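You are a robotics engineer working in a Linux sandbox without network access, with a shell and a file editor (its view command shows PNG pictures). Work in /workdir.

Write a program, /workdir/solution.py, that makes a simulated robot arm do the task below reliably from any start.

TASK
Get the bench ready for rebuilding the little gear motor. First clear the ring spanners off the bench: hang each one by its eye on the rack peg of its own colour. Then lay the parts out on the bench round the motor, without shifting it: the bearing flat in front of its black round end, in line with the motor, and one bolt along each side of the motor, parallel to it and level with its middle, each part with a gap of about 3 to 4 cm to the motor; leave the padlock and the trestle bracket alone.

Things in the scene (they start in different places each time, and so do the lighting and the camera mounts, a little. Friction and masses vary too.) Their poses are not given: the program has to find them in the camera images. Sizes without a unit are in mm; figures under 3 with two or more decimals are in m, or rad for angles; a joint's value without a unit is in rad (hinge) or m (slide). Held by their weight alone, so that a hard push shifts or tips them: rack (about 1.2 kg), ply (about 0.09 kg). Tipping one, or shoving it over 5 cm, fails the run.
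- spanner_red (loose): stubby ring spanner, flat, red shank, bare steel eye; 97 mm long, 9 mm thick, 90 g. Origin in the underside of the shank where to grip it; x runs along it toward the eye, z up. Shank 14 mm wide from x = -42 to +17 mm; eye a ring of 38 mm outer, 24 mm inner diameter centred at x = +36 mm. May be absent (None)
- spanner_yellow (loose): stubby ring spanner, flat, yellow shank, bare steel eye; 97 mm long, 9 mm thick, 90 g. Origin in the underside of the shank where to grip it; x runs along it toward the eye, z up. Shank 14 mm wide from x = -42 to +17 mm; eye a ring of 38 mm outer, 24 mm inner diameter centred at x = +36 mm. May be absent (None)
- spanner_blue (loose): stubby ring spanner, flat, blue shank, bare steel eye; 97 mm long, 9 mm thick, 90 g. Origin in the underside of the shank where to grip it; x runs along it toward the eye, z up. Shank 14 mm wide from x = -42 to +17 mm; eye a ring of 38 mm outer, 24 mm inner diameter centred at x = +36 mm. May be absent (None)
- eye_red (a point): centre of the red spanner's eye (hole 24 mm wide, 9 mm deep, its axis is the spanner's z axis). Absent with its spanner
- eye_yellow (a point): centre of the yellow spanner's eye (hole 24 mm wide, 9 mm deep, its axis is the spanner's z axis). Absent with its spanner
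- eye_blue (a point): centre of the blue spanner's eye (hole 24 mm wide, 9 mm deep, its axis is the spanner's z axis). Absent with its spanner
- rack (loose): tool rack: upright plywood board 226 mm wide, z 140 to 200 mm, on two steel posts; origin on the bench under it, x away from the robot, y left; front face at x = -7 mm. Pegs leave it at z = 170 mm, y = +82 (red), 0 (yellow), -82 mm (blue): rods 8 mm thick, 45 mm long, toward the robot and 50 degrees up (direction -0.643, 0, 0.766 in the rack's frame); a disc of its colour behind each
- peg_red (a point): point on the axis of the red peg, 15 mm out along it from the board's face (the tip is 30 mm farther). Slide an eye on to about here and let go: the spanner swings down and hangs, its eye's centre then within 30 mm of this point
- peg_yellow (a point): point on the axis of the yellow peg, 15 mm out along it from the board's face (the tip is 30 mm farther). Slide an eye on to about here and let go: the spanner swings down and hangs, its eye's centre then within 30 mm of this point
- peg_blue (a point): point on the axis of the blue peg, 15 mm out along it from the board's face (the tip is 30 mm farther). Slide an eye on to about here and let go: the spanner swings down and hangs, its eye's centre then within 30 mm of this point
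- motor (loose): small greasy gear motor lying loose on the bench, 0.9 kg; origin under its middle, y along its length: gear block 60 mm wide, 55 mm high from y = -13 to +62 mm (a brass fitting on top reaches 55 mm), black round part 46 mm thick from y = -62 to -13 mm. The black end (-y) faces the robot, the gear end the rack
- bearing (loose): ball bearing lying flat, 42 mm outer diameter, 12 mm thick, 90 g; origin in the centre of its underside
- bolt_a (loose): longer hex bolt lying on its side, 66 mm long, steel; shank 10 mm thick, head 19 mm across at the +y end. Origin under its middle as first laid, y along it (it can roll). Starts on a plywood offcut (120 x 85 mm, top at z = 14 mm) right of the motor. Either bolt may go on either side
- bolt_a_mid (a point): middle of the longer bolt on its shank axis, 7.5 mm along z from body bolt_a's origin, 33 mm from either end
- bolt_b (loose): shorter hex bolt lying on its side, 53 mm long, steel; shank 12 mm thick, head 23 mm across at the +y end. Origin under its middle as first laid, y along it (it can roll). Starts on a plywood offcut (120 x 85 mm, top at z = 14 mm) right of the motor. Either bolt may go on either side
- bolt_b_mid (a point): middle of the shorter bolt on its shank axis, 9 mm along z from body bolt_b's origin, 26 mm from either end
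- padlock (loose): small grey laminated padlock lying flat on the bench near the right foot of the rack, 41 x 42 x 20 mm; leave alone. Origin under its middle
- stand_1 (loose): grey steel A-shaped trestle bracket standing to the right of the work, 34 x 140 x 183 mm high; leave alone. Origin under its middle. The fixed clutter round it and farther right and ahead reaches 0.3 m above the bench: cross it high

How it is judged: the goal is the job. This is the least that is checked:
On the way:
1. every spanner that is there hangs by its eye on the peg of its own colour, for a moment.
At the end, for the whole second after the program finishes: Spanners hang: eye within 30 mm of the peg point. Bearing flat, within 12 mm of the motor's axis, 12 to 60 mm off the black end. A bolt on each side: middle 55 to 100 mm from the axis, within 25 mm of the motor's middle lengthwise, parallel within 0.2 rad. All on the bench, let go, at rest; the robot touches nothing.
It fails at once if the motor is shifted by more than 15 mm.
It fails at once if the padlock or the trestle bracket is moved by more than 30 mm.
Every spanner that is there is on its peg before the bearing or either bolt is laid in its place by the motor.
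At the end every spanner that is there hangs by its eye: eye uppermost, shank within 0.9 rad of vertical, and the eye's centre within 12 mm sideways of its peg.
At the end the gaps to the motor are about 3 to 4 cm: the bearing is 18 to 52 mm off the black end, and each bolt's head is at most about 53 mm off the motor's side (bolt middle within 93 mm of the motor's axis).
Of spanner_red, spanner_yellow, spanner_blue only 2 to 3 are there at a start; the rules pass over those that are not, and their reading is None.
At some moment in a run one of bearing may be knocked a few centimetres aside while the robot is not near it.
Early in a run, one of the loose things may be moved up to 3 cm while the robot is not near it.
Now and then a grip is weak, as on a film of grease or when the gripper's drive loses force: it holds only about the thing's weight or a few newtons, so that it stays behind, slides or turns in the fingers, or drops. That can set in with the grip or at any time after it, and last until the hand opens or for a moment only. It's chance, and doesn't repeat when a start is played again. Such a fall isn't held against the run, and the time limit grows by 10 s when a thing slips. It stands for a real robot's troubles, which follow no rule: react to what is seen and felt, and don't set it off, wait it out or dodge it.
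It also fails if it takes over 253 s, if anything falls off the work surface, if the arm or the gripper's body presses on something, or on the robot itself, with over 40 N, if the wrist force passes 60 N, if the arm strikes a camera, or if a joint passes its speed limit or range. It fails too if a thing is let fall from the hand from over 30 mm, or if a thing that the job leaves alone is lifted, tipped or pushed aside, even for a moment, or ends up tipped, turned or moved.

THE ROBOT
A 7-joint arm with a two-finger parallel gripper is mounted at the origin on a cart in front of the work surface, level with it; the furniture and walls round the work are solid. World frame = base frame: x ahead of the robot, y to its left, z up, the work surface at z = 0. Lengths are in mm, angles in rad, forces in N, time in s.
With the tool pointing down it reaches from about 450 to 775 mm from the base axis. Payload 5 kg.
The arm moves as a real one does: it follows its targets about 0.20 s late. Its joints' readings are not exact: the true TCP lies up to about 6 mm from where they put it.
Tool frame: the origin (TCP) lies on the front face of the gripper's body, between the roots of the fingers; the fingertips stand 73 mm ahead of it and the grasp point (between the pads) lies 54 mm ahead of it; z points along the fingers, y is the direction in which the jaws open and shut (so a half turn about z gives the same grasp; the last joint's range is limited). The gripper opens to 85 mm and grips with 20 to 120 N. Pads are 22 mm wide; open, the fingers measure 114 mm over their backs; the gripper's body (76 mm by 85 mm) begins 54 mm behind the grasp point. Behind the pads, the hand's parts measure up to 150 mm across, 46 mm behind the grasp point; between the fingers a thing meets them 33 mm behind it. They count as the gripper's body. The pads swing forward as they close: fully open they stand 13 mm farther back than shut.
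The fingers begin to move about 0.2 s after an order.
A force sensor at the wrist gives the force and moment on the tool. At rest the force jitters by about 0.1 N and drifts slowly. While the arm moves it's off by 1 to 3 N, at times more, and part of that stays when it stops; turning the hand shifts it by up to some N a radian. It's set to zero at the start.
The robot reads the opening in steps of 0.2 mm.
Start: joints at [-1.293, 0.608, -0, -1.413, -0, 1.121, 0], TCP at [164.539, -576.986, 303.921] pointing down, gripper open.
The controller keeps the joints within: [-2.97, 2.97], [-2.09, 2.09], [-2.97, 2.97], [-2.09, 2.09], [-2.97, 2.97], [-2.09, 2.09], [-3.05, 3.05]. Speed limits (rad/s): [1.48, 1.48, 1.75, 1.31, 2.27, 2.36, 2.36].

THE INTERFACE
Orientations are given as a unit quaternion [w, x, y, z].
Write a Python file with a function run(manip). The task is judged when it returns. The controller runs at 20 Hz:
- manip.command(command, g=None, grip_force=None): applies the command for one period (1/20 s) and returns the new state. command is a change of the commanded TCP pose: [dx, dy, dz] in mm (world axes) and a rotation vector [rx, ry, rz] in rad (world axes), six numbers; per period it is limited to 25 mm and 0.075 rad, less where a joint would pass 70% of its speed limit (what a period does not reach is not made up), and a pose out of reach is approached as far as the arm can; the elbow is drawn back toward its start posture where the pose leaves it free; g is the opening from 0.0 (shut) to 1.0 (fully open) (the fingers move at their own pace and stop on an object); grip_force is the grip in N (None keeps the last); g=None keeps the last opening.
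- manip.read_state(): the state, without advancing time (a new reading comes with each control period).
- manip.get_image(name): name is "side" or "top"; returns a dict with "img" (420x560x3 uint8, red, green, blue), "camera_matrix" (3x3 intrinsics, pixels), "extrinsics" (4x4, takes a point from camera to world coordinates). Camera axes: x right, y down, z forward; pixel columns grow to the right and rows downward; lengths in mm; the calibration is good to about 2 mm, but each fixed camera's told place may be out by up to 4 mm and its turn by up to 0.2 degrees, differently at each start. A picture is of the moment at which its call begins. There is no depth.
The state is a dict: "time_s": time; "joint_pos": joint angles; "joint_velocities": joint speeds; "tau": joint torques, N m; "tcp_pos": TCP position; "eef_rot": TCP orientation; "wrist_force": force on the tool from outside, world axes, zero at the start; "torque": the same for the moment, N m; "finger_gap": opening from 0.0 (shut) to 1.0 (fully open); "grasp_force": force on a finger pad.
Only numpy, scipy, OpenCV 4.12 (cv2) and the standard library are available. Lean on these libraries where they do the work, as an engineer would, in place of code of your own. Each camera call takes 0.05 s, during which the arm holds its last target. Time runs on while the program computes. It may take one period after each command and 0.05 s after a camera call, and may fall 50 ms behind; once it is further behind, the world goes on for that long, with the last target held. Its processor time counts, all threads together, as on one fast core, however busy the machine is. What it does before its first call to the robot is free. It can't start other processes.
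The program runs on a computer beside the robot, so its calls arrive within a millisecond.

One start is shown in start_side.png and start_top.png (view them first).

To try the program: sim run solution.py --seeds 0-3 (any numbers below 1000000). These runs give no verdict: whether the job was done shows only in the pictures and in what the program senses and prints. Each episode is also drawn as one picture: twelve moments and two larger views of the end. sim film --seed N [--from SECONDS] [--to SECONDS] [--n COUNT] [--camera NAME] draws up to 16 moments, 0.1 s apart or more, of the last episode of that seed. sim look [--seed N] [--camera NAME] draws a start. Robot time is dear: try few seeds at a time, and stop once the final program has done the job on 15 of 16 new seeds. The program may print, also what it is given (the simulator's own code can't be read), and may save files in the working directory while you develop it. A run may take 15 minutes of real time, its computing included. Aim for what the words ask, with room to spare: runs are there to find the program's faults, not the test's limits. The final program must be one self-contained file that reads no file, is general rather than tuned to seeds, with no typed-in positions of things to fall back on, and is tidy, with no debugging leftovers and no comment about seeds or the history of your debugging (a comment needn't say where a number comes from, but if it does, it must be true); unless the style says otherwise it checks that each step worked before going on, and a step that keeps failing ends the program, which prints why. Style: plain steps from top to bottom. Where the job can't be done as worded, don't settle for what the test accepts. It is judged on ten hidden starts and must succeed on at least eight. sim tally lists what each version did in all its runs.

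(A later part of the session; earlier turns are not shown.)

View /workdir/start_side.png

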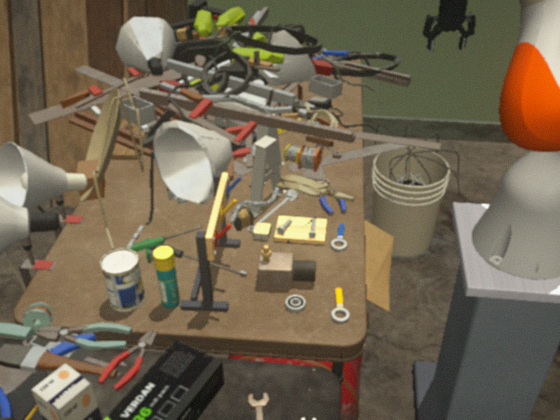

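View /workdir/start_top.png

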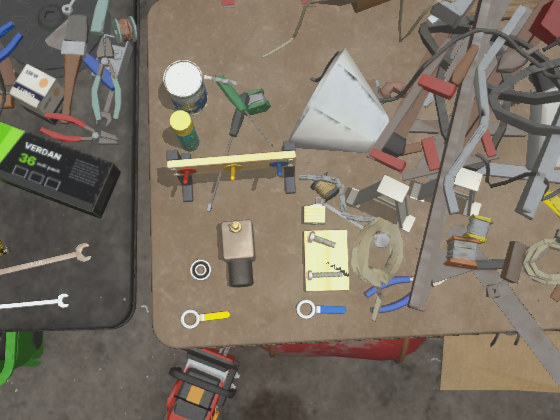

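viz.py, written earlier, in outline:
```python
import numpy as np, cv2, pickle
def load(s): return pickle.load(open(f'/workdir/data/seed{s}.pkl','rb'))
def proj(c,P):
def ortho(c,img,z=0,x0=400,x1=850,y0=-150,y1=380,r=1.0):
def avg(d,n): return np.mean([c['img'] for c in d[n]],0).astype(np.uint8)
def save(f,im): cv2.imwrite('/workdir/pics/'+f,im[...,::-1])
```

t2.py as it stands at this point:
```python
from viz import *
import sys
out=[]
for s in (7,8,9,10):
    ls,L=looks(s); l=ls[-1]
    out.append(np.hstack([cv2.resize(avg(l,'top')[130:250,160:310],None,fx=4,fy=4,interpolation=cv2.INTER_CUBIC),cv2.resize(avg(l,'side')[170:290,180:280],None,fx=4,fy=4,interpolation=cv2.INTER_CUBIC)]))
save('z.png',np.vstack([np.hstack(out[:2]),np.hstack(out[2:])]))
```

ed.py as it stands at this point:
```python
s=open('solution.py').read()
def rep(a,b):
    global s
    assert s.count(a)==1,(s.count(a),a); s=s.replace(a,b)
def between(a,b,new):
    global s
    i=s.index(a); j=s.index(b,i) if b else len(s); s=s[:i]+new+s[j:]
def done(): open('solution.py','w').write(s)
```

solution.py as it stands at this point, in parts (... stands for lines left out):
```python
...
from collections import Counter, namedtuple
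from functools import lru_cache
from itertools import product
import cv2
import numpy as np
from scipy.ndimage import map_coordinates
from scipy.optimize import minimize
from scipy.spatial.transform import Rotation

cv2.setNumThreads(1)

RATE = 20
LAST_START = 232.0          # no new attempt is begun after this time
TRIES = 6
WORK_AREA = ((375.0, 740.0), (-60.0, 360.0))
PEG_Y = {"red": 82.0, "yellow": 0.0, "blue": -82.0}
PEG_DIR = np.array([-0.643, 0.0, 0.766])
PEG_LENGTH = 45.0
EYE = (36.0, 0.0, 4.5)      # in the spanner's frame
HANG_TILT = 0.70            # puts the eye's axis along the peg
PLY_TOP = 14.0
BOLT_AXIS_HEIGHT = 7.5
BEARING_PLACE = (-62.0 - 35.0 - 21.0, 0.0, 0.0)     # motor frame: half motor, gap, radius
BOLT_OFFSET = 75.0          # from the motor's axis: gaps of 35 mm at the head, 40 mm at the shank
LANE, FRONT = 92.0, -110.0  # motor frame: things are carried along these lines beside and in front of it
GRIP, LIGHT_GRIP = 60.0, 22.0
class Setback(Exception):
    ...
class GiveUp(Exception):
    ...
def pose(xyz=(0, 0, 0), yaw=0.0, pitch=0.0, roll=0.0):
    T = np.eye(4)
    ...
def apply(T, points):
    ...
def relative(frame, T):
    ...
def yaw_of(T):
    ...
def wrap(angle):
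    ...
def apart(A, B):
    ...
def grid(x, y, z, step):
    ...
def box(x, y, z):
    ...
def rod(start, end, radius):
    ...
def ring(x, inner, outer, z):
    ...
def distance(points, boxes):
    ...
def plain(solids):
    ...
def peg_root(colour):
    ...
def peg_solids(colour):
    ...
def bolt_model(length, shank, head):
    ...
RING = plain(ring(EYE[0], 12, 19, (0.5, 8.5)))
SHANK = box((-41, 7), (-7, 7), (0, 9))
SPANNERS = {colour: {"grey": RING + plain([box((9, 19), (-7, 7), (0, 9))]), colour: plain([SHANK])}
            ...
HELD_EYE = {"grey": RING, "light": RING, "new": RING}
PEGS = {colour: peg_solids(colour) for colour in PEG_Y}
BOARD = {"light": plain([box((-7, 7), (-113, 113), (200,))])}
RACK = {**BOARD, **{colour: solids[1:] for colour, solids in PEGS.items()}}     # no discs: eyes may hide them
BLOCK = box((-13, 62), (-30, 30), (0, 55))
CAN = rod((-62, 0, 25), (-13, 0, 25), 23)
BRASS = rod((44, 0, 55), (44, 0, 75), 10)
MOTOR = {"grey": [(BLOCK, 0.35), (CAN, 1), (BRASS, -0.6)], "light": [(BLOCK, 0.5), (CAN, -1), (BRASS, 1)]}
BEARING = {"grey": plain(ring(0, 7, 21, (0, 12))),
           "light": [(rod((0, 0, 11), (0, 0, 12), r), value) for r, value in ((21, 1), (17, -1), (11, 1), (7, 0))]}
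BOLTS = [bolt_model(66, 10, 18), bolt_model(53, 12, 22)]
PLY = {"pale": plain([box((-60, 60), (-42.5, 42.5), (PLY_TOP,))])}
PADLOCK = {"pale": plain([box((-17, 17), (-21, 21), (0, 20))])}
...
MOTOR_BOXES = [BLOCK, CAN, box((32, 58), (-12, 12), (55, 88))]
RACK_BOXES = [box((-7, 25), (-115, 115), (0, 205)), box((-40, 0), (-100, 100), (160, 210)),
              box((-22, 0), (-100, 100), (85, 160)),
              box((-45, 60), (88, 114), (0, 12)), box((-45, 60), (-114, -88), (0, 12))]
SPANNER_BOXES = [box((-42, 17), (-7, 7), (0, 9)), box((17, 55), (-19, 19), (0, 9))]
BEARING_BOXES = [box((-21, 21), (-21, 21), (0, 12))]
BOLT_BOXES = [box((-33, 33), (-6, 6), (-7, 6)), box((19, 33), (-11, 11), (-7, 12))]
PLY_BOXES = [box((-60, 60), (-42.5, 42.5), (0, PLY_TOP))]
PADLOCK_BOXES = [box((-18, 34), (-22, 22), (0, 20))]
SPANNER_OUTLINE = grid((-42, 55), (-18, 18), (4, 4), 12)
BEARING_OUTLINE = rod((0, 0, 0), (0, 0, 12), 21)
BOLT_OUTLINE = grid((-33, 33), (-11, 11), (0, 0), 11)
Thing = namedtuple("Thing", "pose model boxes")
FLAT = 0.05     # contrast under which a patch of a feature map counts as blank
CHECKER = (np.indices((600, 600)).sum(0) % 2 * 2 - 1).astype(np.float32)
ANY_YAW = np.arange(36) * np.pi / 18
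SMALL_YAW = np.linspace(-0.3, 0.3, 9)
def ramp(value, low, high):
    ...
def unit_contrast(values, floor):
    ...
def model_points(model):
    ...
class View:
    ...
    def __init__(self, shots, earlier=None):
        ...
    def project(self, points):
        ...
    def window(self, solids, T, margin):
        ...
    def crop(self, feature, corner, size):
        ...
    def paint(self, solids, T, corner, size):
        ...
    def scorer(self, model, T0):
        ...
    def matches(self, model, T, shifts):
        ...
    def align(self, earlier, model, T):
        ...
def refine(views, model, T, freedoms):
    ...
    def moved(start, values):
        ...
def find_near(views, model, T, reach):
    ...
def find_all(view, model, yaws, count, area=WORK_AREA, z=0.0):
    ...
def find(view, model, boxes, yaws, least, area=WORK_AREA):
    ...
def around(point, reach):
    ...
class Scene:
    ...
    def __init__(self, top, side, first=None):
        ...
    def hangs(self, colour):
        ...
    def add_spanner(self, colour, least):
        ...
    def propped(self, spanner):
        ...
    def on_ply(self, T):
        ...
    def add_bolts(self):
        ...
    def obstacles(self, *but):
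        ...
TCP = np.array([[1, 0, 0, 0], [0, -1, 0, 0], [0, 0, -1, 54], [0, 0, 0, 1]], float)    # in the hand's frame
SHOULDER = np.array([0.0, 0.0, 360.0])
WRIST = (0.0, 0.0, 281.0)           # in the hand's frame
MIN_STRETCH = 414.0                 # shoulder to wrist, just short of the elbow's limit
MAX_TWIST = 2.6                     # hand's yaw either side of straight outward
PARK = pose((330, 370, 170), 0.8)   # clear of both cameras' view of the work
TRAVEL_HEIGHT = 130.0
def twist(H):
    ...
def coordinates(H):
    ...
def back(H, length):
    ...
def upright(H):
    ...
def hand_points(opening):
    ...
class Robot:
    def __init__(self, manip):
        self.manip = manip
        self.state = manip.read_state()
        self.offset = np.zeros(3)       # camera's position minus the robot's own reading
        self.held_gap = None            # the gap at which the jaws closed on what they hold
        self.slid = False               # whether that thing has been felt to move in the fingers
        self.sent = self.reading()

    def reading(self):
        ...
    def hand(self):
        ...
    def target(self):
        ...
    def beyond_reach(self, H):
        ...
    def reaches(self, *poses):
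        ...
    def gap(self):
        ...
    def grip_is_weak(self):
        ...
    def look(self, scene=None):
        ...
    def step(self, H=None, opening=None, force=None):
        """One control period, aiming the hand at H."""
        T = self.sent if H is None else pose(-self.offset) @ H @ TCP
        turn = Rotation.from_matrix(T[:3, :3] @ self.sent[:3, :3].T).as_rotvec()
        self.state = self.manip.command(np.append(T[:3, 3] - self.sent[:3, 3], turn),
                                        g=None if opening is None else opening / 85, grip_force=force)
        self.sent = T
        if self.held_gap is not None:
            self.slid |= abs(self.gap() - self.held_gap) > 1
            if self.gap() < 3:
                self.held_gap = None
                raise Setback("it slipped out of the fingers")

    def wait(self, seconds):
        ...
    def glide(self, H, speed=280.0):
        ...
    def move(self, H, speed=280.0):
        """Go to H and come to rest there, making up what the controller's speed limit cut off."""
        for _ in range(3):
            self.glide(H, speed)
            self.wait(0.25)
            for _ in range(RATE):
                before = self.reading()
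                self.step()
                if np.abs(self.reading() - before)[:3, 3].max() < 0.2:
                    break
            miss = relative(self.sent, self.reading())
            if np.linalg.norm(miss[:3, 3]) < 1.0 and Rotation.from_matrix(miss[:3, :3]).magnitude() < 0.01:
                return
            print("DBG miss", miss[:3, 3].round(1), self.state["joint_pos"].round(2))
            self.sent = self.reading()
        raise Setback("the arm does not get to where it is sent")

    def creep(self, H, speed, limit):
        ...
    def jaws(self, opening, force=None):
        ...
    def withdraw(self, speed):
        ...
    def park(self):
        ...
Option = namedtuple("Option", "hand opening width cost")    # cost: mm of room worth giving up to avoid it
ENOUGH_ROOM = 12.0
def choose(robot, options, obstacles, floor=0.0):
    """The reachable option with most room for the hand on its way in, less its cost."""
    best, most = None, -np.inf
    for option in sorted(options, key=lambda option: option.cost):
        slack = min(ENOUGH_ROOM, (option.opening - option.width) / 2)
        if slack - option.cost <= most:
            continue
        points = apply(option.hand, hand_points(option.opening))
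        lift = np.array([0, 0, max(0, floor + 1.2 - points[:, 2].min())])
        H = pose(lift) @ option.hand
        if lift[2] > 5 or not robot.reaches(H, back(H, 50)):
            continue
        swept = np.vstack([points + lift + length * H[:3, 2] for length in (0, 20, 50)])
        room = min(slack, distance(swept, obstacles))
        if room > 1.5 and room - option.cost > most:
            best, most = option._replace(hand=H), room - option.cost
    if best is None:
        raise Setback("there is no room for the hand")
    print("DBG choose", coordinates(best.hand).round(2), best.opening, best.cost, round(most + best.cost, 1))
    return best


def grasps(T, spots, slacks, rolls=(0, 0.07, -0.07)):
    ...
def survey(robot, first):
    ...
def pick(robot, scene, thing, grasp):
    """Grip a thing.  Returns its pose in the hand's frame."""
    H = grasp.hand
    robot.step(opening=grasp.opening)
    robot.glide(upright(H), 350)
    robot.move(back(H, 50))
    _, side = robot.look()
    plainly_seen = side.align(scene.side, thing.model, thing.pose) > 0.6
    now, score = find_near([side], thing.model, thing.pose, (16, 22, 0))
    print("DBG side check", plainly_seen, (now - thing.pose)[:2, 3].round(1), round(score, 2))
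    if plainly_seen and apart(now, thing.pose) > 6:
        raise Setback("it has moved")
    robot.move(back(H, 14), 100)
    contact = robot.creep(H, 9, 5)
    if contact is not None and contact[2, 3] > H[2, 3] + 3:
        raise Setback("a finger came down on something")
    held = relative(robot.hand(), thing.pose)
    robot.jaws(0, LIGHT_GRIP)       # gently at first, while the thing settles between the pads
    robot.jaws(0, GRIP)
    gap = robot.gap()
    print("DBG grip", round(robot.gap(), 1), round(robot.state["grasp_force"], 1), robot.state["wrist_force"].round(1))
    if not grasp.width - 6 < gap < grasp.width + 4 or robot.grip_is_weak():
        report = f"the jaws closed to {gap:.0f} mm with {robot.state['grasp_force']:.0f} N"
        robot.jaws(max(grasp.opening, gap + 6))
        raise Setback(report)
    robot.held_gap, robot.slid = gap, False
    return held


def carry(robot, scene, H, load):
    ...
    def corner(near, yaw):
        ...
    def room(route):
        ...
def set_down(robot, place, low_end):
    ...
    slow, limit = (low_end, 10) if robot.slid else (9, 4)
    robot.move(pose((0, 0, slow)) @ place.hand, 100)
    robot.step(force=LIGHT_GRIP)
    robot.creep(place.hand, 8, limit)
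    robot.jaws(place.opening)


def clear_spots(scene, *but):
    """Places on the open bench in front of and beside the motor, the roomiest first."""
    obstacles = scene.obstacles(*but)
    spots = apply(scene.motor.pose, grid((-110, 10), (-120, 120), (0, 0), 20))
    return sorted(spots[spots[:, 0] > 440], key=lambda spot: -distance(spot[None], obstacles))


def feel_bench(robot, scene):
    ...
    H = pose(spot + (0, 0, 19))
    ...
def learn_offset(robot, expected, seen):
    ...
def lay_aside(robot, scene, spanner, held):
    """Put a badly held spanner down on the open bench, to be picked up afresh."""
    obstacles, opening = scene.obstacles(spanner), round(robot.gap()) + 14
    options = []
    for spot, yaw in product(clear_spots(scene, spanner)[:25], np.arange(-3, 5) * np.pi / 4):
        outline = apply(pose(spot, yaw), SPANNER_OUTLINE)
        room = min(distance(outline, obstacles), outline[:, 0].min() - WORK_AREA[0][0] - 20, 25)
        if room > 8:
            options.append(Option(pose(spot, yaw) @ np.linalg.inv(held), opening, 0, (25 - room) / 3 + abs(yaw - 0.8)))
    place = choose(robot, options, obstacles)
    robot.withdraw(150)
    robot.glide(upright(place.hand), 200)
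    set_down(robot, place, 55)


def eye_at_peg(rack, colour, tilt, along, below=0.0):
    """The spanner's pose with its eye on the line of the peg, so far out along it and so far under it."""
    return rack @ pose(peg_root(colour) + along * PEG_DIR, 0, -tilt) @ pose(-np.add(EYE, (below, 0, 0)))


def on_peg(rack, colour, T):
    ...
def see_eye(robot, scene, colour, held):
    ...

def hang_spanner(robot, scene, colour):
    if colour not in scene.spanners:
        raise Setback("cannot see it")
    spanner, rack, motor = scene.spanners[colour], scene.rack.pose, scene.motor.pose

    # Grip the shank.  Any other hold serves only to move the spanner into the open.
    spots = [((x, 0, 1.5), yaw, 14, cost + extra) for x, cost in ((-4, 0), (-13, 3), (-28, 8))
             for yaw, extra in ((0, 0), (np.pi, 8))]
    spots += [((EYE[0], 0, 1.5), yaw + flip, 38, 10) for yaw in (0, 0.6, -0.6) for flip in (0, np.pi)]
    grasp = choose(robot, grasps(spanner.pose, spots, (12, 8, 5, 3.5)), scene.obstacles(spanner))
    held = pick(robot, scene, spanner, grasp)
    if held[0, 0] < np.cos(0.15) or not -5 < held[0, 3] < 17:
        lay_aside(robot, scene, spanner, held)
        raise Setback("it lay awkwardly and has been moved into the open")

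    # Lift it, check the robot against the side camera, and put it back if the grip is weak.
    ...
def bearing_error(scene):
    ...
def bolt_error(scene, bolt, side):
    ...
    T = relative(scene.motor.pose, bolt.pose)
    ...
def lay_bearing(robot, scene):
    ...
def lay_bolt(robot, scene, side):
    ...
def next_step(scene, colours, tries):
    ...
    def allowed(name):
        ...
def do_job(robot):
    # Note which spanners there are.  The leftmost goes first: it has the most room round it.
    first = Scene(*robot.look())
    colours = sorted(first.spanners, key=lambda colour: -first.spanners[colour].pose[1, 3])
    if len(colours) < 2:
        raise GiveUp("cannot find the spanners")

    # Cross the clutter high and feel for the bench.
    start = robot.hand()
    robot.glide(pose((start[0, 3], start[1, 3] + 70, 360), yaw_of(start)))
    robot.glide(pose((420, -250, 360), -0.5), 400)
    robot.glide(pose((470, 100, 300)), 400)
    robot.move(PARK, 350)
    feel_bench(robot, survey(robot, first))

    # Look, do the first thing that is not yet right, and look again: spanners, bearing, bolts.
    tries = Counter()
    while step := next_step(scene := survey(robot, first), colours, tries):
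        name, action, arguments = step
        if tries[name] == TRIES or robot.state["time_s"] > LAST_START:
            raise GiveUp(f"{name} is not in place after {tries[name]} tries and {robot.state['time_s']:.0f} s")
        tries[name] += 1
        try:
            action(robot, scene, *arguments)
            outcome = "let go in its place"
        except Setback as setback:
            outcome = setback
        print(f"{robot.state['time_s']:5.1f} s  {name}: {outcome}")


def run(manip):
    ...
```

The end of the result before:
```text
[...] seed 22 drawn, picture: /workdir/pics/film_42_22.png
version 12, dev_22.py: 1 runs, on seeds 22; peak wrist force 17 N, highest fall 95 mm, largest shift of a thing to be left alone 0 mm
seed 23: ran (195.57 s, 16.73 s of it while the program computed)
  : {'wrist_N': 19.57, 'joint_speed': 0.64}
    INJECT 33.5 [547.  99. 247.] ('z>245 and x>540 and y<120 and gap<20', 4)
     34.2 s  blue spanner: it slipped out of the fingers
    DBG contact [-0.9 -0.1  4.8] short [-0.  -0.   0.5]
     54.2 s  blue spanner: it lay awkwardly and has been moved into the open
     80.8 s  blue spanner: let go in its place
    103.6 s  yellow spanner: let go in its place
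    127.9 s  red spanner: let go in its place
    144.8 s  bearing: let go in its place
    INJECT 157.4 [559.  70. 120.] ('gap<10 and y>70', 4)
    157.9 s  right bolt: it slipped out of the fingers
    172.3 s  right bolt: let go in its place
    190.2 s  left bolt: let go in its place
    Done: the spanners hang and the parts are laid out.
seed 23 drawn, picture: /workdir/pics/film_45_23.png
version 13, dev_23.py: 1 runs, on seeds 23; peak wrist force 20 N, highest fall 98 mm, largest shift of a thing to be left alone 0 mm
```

```bash
cd /workdir; cat > t2.py <<'E'
from viz import *
import sys
out=[]
for s in sys.argv[1:]:
    s,_,t=s.partition('@')
    ls,L=looks(s); l=ls[-1] if not t else min(ls,key=lambda l:abs(l['st']['time_s']-float(t)))
    out.append(np.hstack([cv2.resize(avg(l,'top')[140:340,160:380],None,fx=3,fy=3,interpolation=cv2.INTER_CUBIC)[:,:620],cv2.resize(avg(l,'side')[150:350,190:380],None,fx=3,fy=3,interpolation=cv2.INTER_CUBIC)]))
if len(out)%2: out.append(out[0]*0)
save('z.png',np.vstack([np.hstack(out[i:i+2]) for i in range(0,len(out),2)]))
E
python3 t2.py 20 21 22@34 23@37; grep -E "choose|route| s  " log22.txt log23.txt | cut -c1-190 | head -60
```

View /workdir/pics/z.png

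```text
log22.txt:    DBG choose [432.27 120.31  20.5    1.73   0.     0.  ] 38 0 12.0
log22.txt:    DBG route [[452.0, 90.0, 50.0], [526.0, 99.0, 55.0]]
log22.txt:     30.9 s  blue spanner: it slipped out of the fingers
log22.txt:    DBG choose [583.62  76.12  23.59   0.4   -0.3   -0.07] 21.0 13.2 2.4
log22.txt:    DBG choose [446.86 293.3   23.94   1.57  -0.3   -0.07] 25 0.7707963267948965 12.0
log22.txt:     49.5 s  blue spanner: it lay awkwardly and has been moved into the open
log22.txt:    DBG choose [447.8  299.74  20.5    1.59   0.     0.  ] 38 0 12.0
log22.txt:     60.6 s  blue spanner: the jaws closed to 14 mm with 5 N
log22.txt:    DBG choose [447.25 299.94  20.5    1.59   0.     0.  ] 38 0 12.0
log22.txt:    DBG route [[452.0, 90.0, 50.0], [526.0, 99.0, 55.0]]
log22.txt:     82.9 s  blue spanner: let go in its place
log22.txt:    DBG choose [419.11  16.97  20.5    1.39   0.     0.  ] 38 0 12.0
log22.txt:    DBG route [[432.0, 273.0, 50.0], [506.0, 281.0, 55.0]]
log22.txt:    106.2 s  red spanner: let go in its place
log22.txt:    DBG choose [517.58 262.95  19.5   -1.07   0.     0.  ] 64 1.1780972450961724 11.0
log22.txt:    DBG choose [433.52 180.77  19.5    0.11   0.     0.  ] 56 0.0 12.0
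log22.txt:    DBG route [[431.0, 273.0, 44.0], [441.0, 182.0, 44.0], [434.0, 181.0, 44.0]]
log22.txt:    120.1 s  bearing: it slipped out of the fingers
log22.txt:    DBG choose [493.45 264.95  19.5   -1.07   0.     0.  ] 64 1.1780972450961724 11.0
log22.txt:    DBG choose [433.66 180.67  19.5    0.11   0.     0.  ] 56 0.0 12.0
log22.txt:    DBG route [[431.0, 273.0, 44.0], [442.0, 182.0, 44.0], [434.0, 181.0, 44.0]]
log22.txt:    139.8 s  bearing: let go in its place
log22.txt:    DBG choose [562.16  10.93  34.5    1.86   0.     0.  ] 33 0.5080254878678682 11.0
log22.txt:    DBG choose [561.48 116.15  23.98   0.11   0.     0.25] 21 3.0 11.9
log22.txt:    DBG route [[452.0, 90.0, 64.0], [561.0, 116.0, 64.0]]
log22.txt:    157.2 s  right bolt: let go in its place
log22.txt:    DBG choose [502.22  21.76  34.5    1.65   0.     0.  ] 33 0.3398041265229055 11.0
log22.txt:    DBG choose [544.55 271.1   23.28   0.11   0.    -0.2 ] 21 2.4000000000000004 12.0
log22.txt:    DBG route [[432.0, 273.0, 65.0], [545.0, 271.0, 63.0]]
log22.txt:    172.0 s  left bolt: it slipped out of the fingers
log22.txt:    DBG choose [525.8  265.62  23.65   0.36   0.    -0.2 ] 33 7.093202231632149 8.9
log22.txt:    DBG choose [544.42 272.28  23.65   0.11   0.    -0.2 ] 21 0.0 12.0
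log22.txt:    DBG route [[544.0, 272.0, 64.0]]
log22.txt:    185.0 s  left bolt: let go in its place
log23.txt:    DBG choose [434.25 232.42  20.5    1.75   0.     0.  ] 38 0 11.8
log23.txt:    DBG route [[439.0, 107.0, 50.0], [439.0, 107.0, 50.0], [514.0, 100.0, 55.0]]
log23.txt:    DBG choose [476.77 313.25  20.86   0.79  -0.     0.  ] 29 0.5392450557737359 12.0
log23.txt:     34.2 s  blue spanner: it slipped out of the fingers
log23.txt:    DBG choose [534.9   79.13  20.5    0.14   0.     0.  ] 24 8 5.0
log23.txt:    DBG choose [556.48 284.83  20.86  -1.57   0.    -0.  ] 26 0.7707963267948965 11.7
log23.txt:     54.2 s  blue spanner: it lay awkwardly and has been moved into the open
log23.txt:    DBG choose [556.09 283.92  20.5    1.56   0.     0.  ] 38 0 12.0
log23.txt:    DBG route [[456.0, 289.0, 50.0], [440.0, 106.0, 50.0], [440.0, 106.0, 50.0], [514.0, 99.0, 55.0]]
log23.txt:     80.8 s  blue spanner: let go in its place
log23.txt:    DBG choose [431.45 124.12  20.5    1.61   0.     0.  ] 38 0 12.0
log23.txt:    DBG route [[439.0, 108.0, 51.0], [513.0, 100.0, 55.0]]
log23.txt:    103.6 s  yellow spanner: let go in its place
log23.txt:    DBG choose [431.87   5.73  20.5    1.76   0.     0.  ] 38 0 9.8
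log23.txt:    DBG route [[457.0, 290.0, 50.0], [531.0, 283.0, 55.0]]
log23.txt:    127.9 s  red spanner: let go in its place
log23.txt:    DBG choose [479.8  254.37  19.5   -0.49   0.     0.  ] 64 0.39269908169872414 11.0
log23.txt:    DBG choose [439.83 199.49  19.5   -0.1    0.     0.  ] 56 0.0 12.0
log23.txt:    DBG route [[440.0, 199.0, 45.0]]
log23.txt:    144.8 s  bearing: let go in its place
log23.txt:    DBG choose [568.05  14.51  34.5    1.36   0.     0.  ] 33 0.15282833791469597 11.0
log23.txt:    DBG choose [551.94 110.39  23.28  -0.1    0.     0.2 ] 21 2.4000000000000004 12.0
log23.txt:    DBG route [[552.0, 110.0, 63.0]]
log23.txt:    157.9 s  right bolt: it slipped out of the fingers
log23.txt:    DBG choose [534.06 110.68  22.35   0.35  -0.3    0.  ] 33 11.598786840534155 11.0
log23.txt:    DBG choose [534.08 112.71  24.92  -0.14  -0.3    0.16] 21 1.8000000000000003 12.0
```

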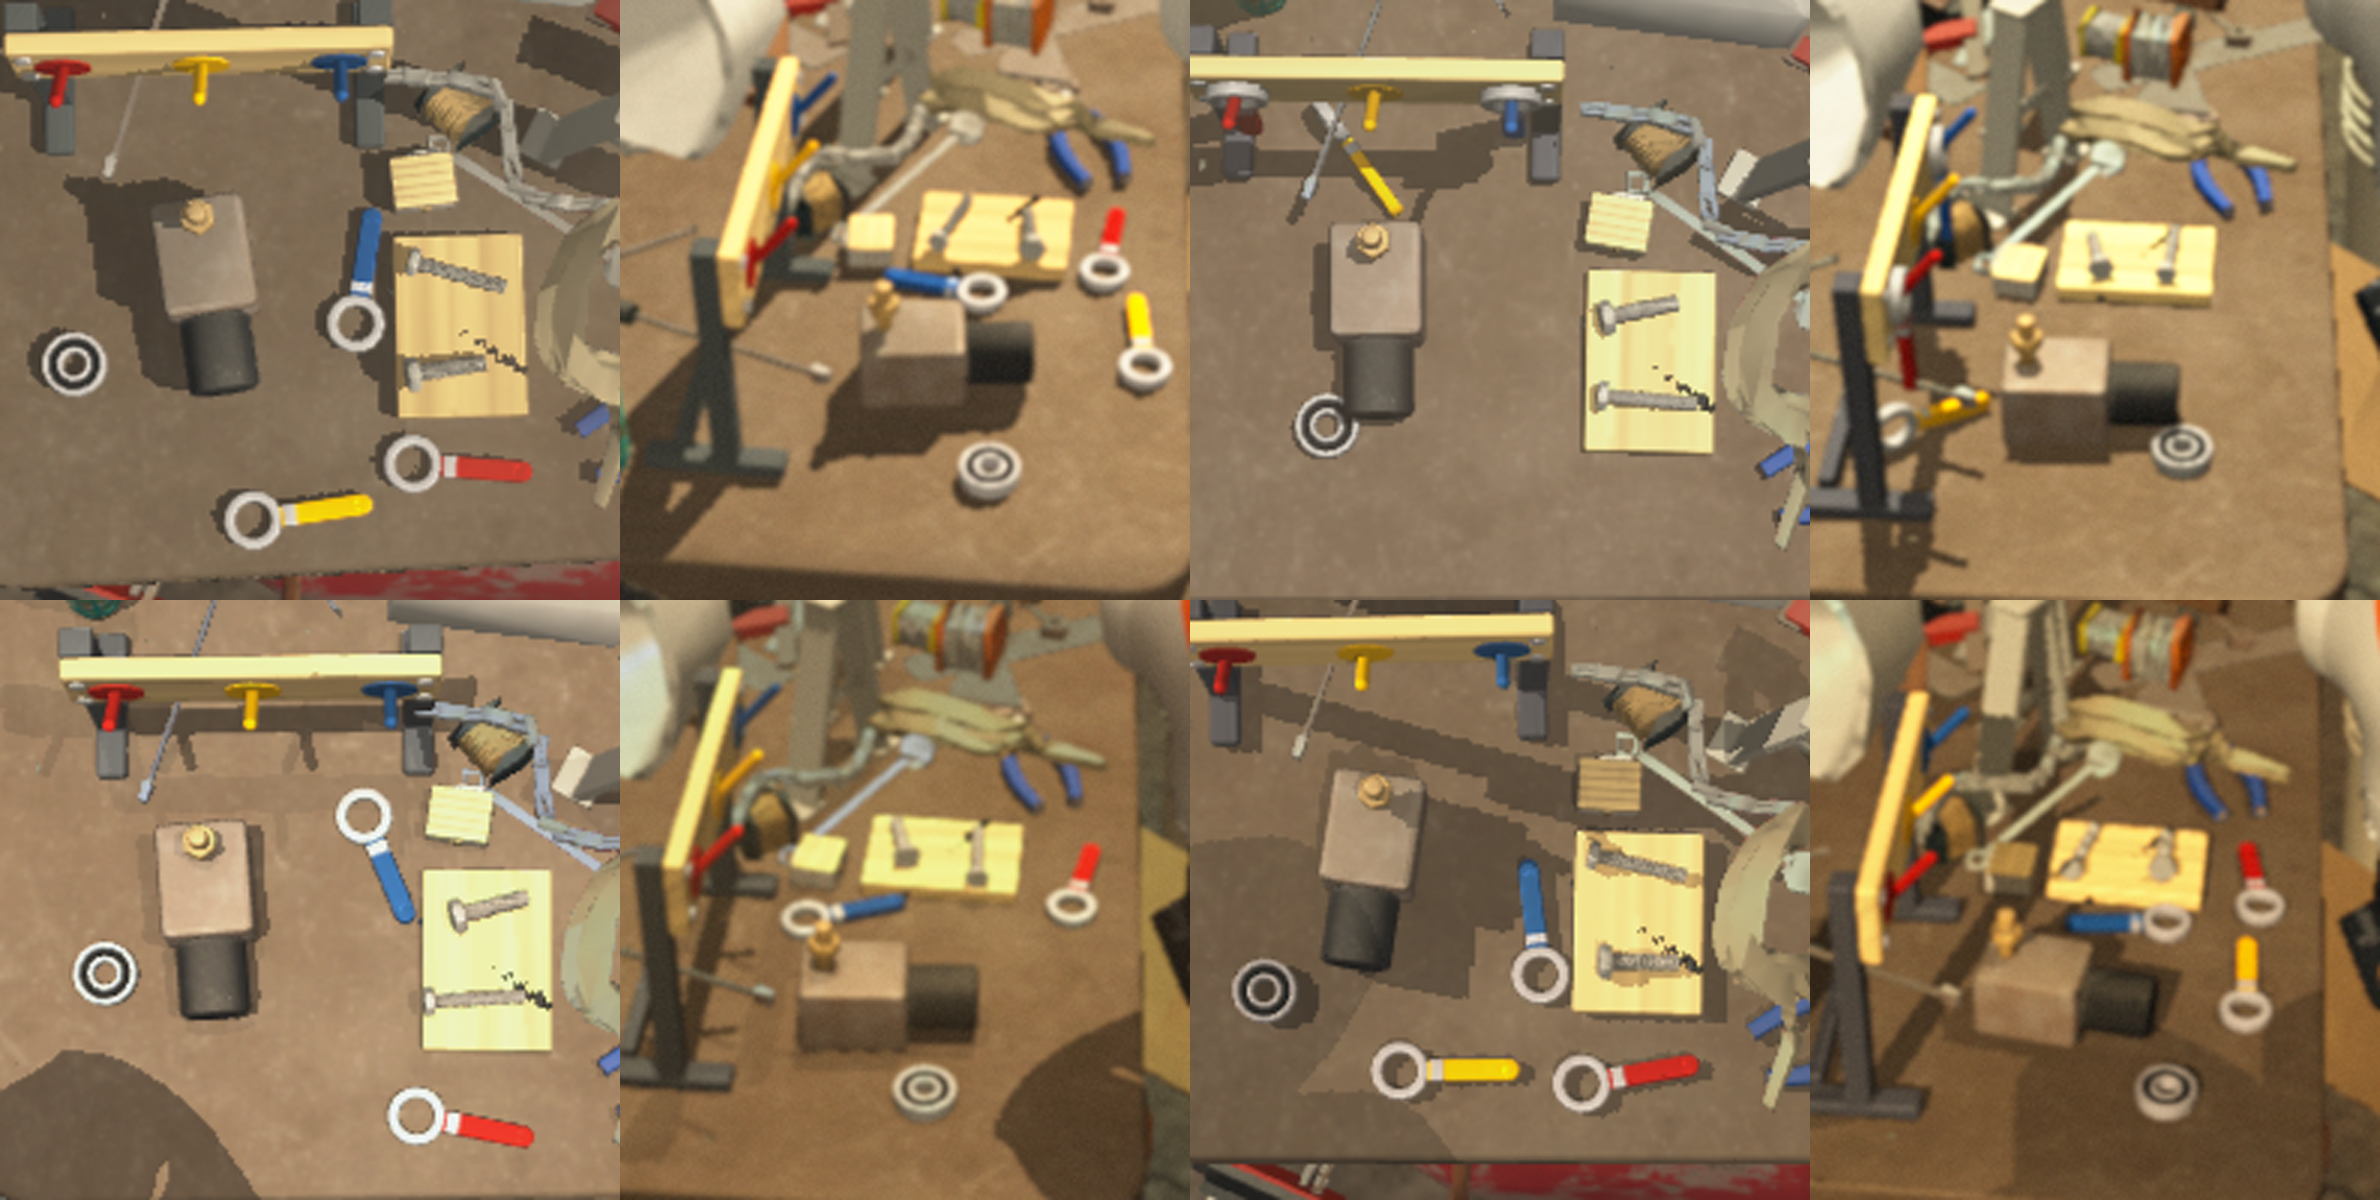

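```bash
cd /workdir; python3 - <<'E'
from ed import *
rep('''    spots = [((x, 0, 1.5), yaw, 14, cost + extra) for x, cost in ((-4, 0), (-13, 3), (-28, 8))''','''    spots = [((x, 0, 1.5), yaw, 14, cost + extra) for x, cost in ((-4, 0), (2, 2), (-13, 3), (-28, 8), (-38, 10))''')
rep('(12, 8, 5, 3.5)), scene','(12, 8, 5, 3.5, 2)), scene')
rep('if room > 1.5 and','if room > 0.7 and')
rep('''outline[:, 0].min() - WORK_AREA[0][0] - 20, 25)''','''from_edges - 15, 25)''')
rep('''        room = min(distance(outline''','''        from_edges = min(outline[:, 0].min() - WORK_AREA[0][0], WORK_AREA[1][1] - outline[:, 1].max())
        room = min(distance(outline''')
between('    place = choose(robot, options, obstacles)\n','def eye_at_peg','''    put_away(robot, choose(robot, options, obstacles))


''')
rep('def clear_spots','''def put_away(robot, place):
    """Take what is held from wherever the hand is to a place on the bench, passing high."""
    robot.withdraw(150)
    robot.glide(upright(place.hand), 200)
    set_down(robot, place, 55)


def clear_spots''')
rep('''        except Setback as setback:
            outcome = setback
''','''        except Setback as setback:
            outcome = setback
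            if robot.held_gap is not None:
                put_away(robot, robot.last_grasp)
''')
rep('robot.held_gap, robot.slid = gap, False','robot.held_gap, robot.slid, robot.last_grasp = gap, False, grasp')
rep('''        self.sent = self.reading()

    def reading''','''        self.last_grasp = None
        self.drops = 0
        self.sent = self.reading()      # the TCP pose last commanded

    def reading''')
rep('''                self.held_gap = None
                raise''','''                self.held_gap = None
                self.drops += 1
                raise''')
rep('> LAST_START:','> LAST_START + 10 * robot.drops:')
rep('# no new attempt is begun after this time','# no new attempt is begun after this time; each drop adds 10 s')
done()
E
cat > t8.py <<'E'
from viz import *
from solution import *
import solution,sys,multiprocessing as mp
solution.print=lambda *a:None
def one(s):
    ls,L=looks(s); first=Scene(View(ls[0]['top']),View(ls[0]['side'])); o=[]; lt=0
    for l in [l for l in ls if abs(l['st']['tcp_pos'][1]-370)<10][-3:]:
        sc=Scene(View(l['top']),View(l['side']),first); t=sc.top
        area=((375,sc.motor.pose[0,3]+70),(-25,360))
        ms=sorted([(x,T) for m in BOLTS for T,x in find_all(t,m,ANY_YAW,6,area,7.5)],key=lambda a:-a[0])
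        ob=[(th.pose,c) for th in (sc.motor,sc.bearing,sc.padlock,*sc.spanners.values()) if th for c in th.boxes]+[(b.pose,box((-45,45),(-6,6),(-30,30))) for b in sc.bolts]
        fa=[(round(x,2),T[:2,3].round().tolist()) for x,T in ms if distance(T[None,:3,3],ob)>=3][:1]
        S=lambda th: round(t.scorer(th.model,th.pose)(th.pose),2)
        o.append(f"{s} bolts {[S(b) for b in sc.bolts]} false {fa} bear {[round(x,2) for _,x in find_all(t,BEARING,[0.],2)]} motor {S(sc.motor)} ply {sc.ply and S(sc.ply)} pad {sc.padlock and S(sc.padlock)}")
    return '\n'.join(o)
for r in mp.get_context('fork').Pool(4).map(one,[4,5,6,10,12,13,14,15,21,22,23]): print(r)
E
python3 t8.py; python3 - <<'E'
import sys; sys.path.insert(0,'/workdir')
from viz import *
from solution import *
ls,L=looks(20); first=Scene(View(ls[0]['top']),View(ls[0]['side'])); sc=Scene(View(ls[-1]['top']),View(ls[-1]['side']),first)
class M:
    def read_state(s): return ls[-1]['st']
    def command(s,*a,**k): raise SystemExit
import time; t=time.time()
try: hang_spanner(Robot(M()),sc,'blue')
except (Setback,SystemExit) as e: print(e,time.time()-t)
E
```

```text
4 bolts [0.89, 0.87] false [(np.float64(0.62), [616.0, -24.0])] bear [np.float64(0.94), np.float64(0.26)] motor 0.83 ply 0.92 pad 0.78
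4 bolts [0.96, 0.89] false [(np.float64(0.62), [616.0, -24.0])] bear [np.float64(0.93), np.float64(0.26)] motor 0.83 ply 0.94 pad 0.78
4 bolts [0.97, 0.96] false [(np.float64(0.61), [616.0, -25.0])] bear [np.float64(0.93), np.float64(0.26)] motor 0.83 ply 0.96 pad 0.78
5 bolts [0.87, 0.85] false [(np.float64(0.6), [620.0, -24.0])] bear [np.float64(0.93), np.float64(0.29)] motor 0.84 ply 0.93 pad 0.78
5 bolts [0.96, 0.87] false [(np.float64(0.61), [620.0, -24.0])] bear [np.float64(0.93), np.float64(0.29)] motor 0.84 ply 0.95 pad 0.78
5 bolts [0.96, 0.95] false [(np.float64(0.6), [620.0, -24.0])] bear [np.float64(0.93), np.float64(0.31)] motor 0.84 ply 0.97 pad 0.79
6 bolts [0.86, 0.86] false [] bear [np.float64(0.93), np.float64(0.29)] motor 0.82 ply 0.9 pad 0.8
6 bolts [0.96, 0.86] false [] bear [np.float64(0.93), np.float64(0.29)] motor 0.82 ply 0.93 pad 0.8
6 bolts [0.96, 0.96] false [] bear [np.float64(0.93), np.float64(0.29)] motor 0.82 ply 0.95 pad 0.8
10 bolts [0.87, 0.86] false [(np.float64(0.62), [621.0, -24.0])] bear [np.float64(0.93), np.float64(0.28)] motor 0.87 ply 0.91 pad 0.87
10 bolts [0.97, 0.87] false [(np.float64(0.62), [621.0, -24.0])] bear [np.float64(0.93), np.float64(0.28)] motor 0.87 ply 0.94 pad 0.88
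10 bolts [0.97, 0.96] false [(np.float64(0.62), [621.0, -25.0])] bear [np.float64(0.93), np.float64(0.28)] motor 0.87 ply 0.96 pad 0.87
12 bolts [0.86, 0.86] false [(np.float64(0.61), [621.0, -25.0])] bear [np.float64(0.95), np.float64(0.29)] motor 0.85 ply 0.94 pad 0.81
12 bolts [0.96, 0.86] false [(np.float64(0.61), [621.0, -25.0])] bear [np.float64(0.95), np.float64(0.29)] motor 0.85 ply 0.95 pad 0.81
12 bolts [0.96, 0.96] false [] bear [np.float64(0.95), np.float64(0.29)] motor 0.85 ply 0.97 pad 0.81
13 bolts [0.88, 0.86] false [(np.float64(0.62), [618.0, -38.0])] bear [np.float64(0.94), np.float64(0.31)] motor 0.86 ply 0.91 pad 0.86
13 bolts [0.97, 0.86] false [(np.float64(0.6), [624.0, -26.0])] bear [np.float64(0.94), np.float64(0.31)] motor 0.86 ply 0.94 pad 0.86
13 bolts [0.96, 0.96] false [(np.float64(0.6), [623.0, -26.0])] bear [np.float64(0.94), np.float64(0.31)] motor 0.86 ply 0.96 pad 0.86
14 bolts [0.88, 0.87] false [(np.float64(0.6), [617.0, -29.0])] bear [np.float64(0.93), np.float64(0.28)] motor 0.86 ply 0.93 pad 0.83
14 bolts [0.97, 0.87] false [(np.float64(0.6), [621.0, -20.0])] bear [np.float64(0.86), np.float64(0.28)] motor 0.86 ply 0.95 pad 0.83
14 bolts [0.97, 0.96] false [(np.float64(0.6), [617.0, -29.0])] bear [np.float64(0.86), np.float64(0.28)] motor 0.86 ply 0.96 pad 0.83
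15 bolts [0.89, 0.86] false [(np.float64(0.58), [617.0, -32.0])] bear [np.float64(0.92), np.float64(0.28)] motor 0.82 ply 0.91 pad 0.84
15 bolts [0.94, 0.87] false [(np.float64(0.58), [617.0, -31.0])] bear [np.float64(0.92), np.float64(0.28)] motor 0.82 ply 0.93 pad 0.84
15 bolts [0.95, 0.94] false [(np.float64(0.57), [617.0, -32.0])] bear [np.float64(0.92), np.float64(0.28)] motor 0.82 ply 0.96 pad 0.84
21 bolts [0.87, 0.81] false [(np.float64(0.61), [619.0, -34.0])] bear [np.float64(0.76), np.float64(0.31)] motor 0.76 ply 0.91 pad 0.86
21 bolts [0.87, 0.81] false [(np.float64(0.6), [620.0, -33.0])] bear [np.float64(0.76), np.float64(0.31)] motor 0.76 ply 0.91 pad 0.86
21 bolts [0.87, 0.82] false [(np.float64(0.59), [620.0, -34.0])] bear [np.float64(0.76), np.float64(0.31)] motor 0.76 ply 0.91 pad 0.86
22 bolts [0.97, 0.85] false [] bear [np.float64(0.9), np.float64(0.27)] motor 0.83 ply 0.94 pad 0.76
22 bolts [0.97, 0.97] false [] bear [np.float64(0.91), np.float64(0.28)] motor 0.83 ply 0.97 pad 0.76
22 bolts [0.97, 0.97] false [] bear [np.float64(0.9), np.float64(0.28)] motor 0.83 ply 0.97 pad 0.76
23 bolts [0.94, 0.86] false [] bear [np.float64(0.92), np.float64(0.31)] motor 0.85 ply 0.93 pad 0.82
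23 bolts [0.95, 0.86] false [] bear [np.float64(0.92), np.float64(0.29)] motor 0.86 ply 0.93 pad 0.82
23 bolts [0.95, 0.92] false [] bear [np.float64(0.92), np.float64(0.3)] motor 0.85 ply 0.95 pad 0.83
DBG hang score red 0.96 0.47
DBG hang score yellow 0.92 0.47
DBG hang score blue 0.86 0.49
DBG propped [ 5.6799e+02  6.9360e+01 -1.3900e+00  2.9700e+00 -0.0000e+00 -1.0000e-02] 0.8746320009231567
DBG choose [ 5.6592e+02  6.9700e+01  2.0500e+01 -1.7000e-01  0.0000e+00  0.0000e+00] 18 10 1.1
 0.1308581829071045
```

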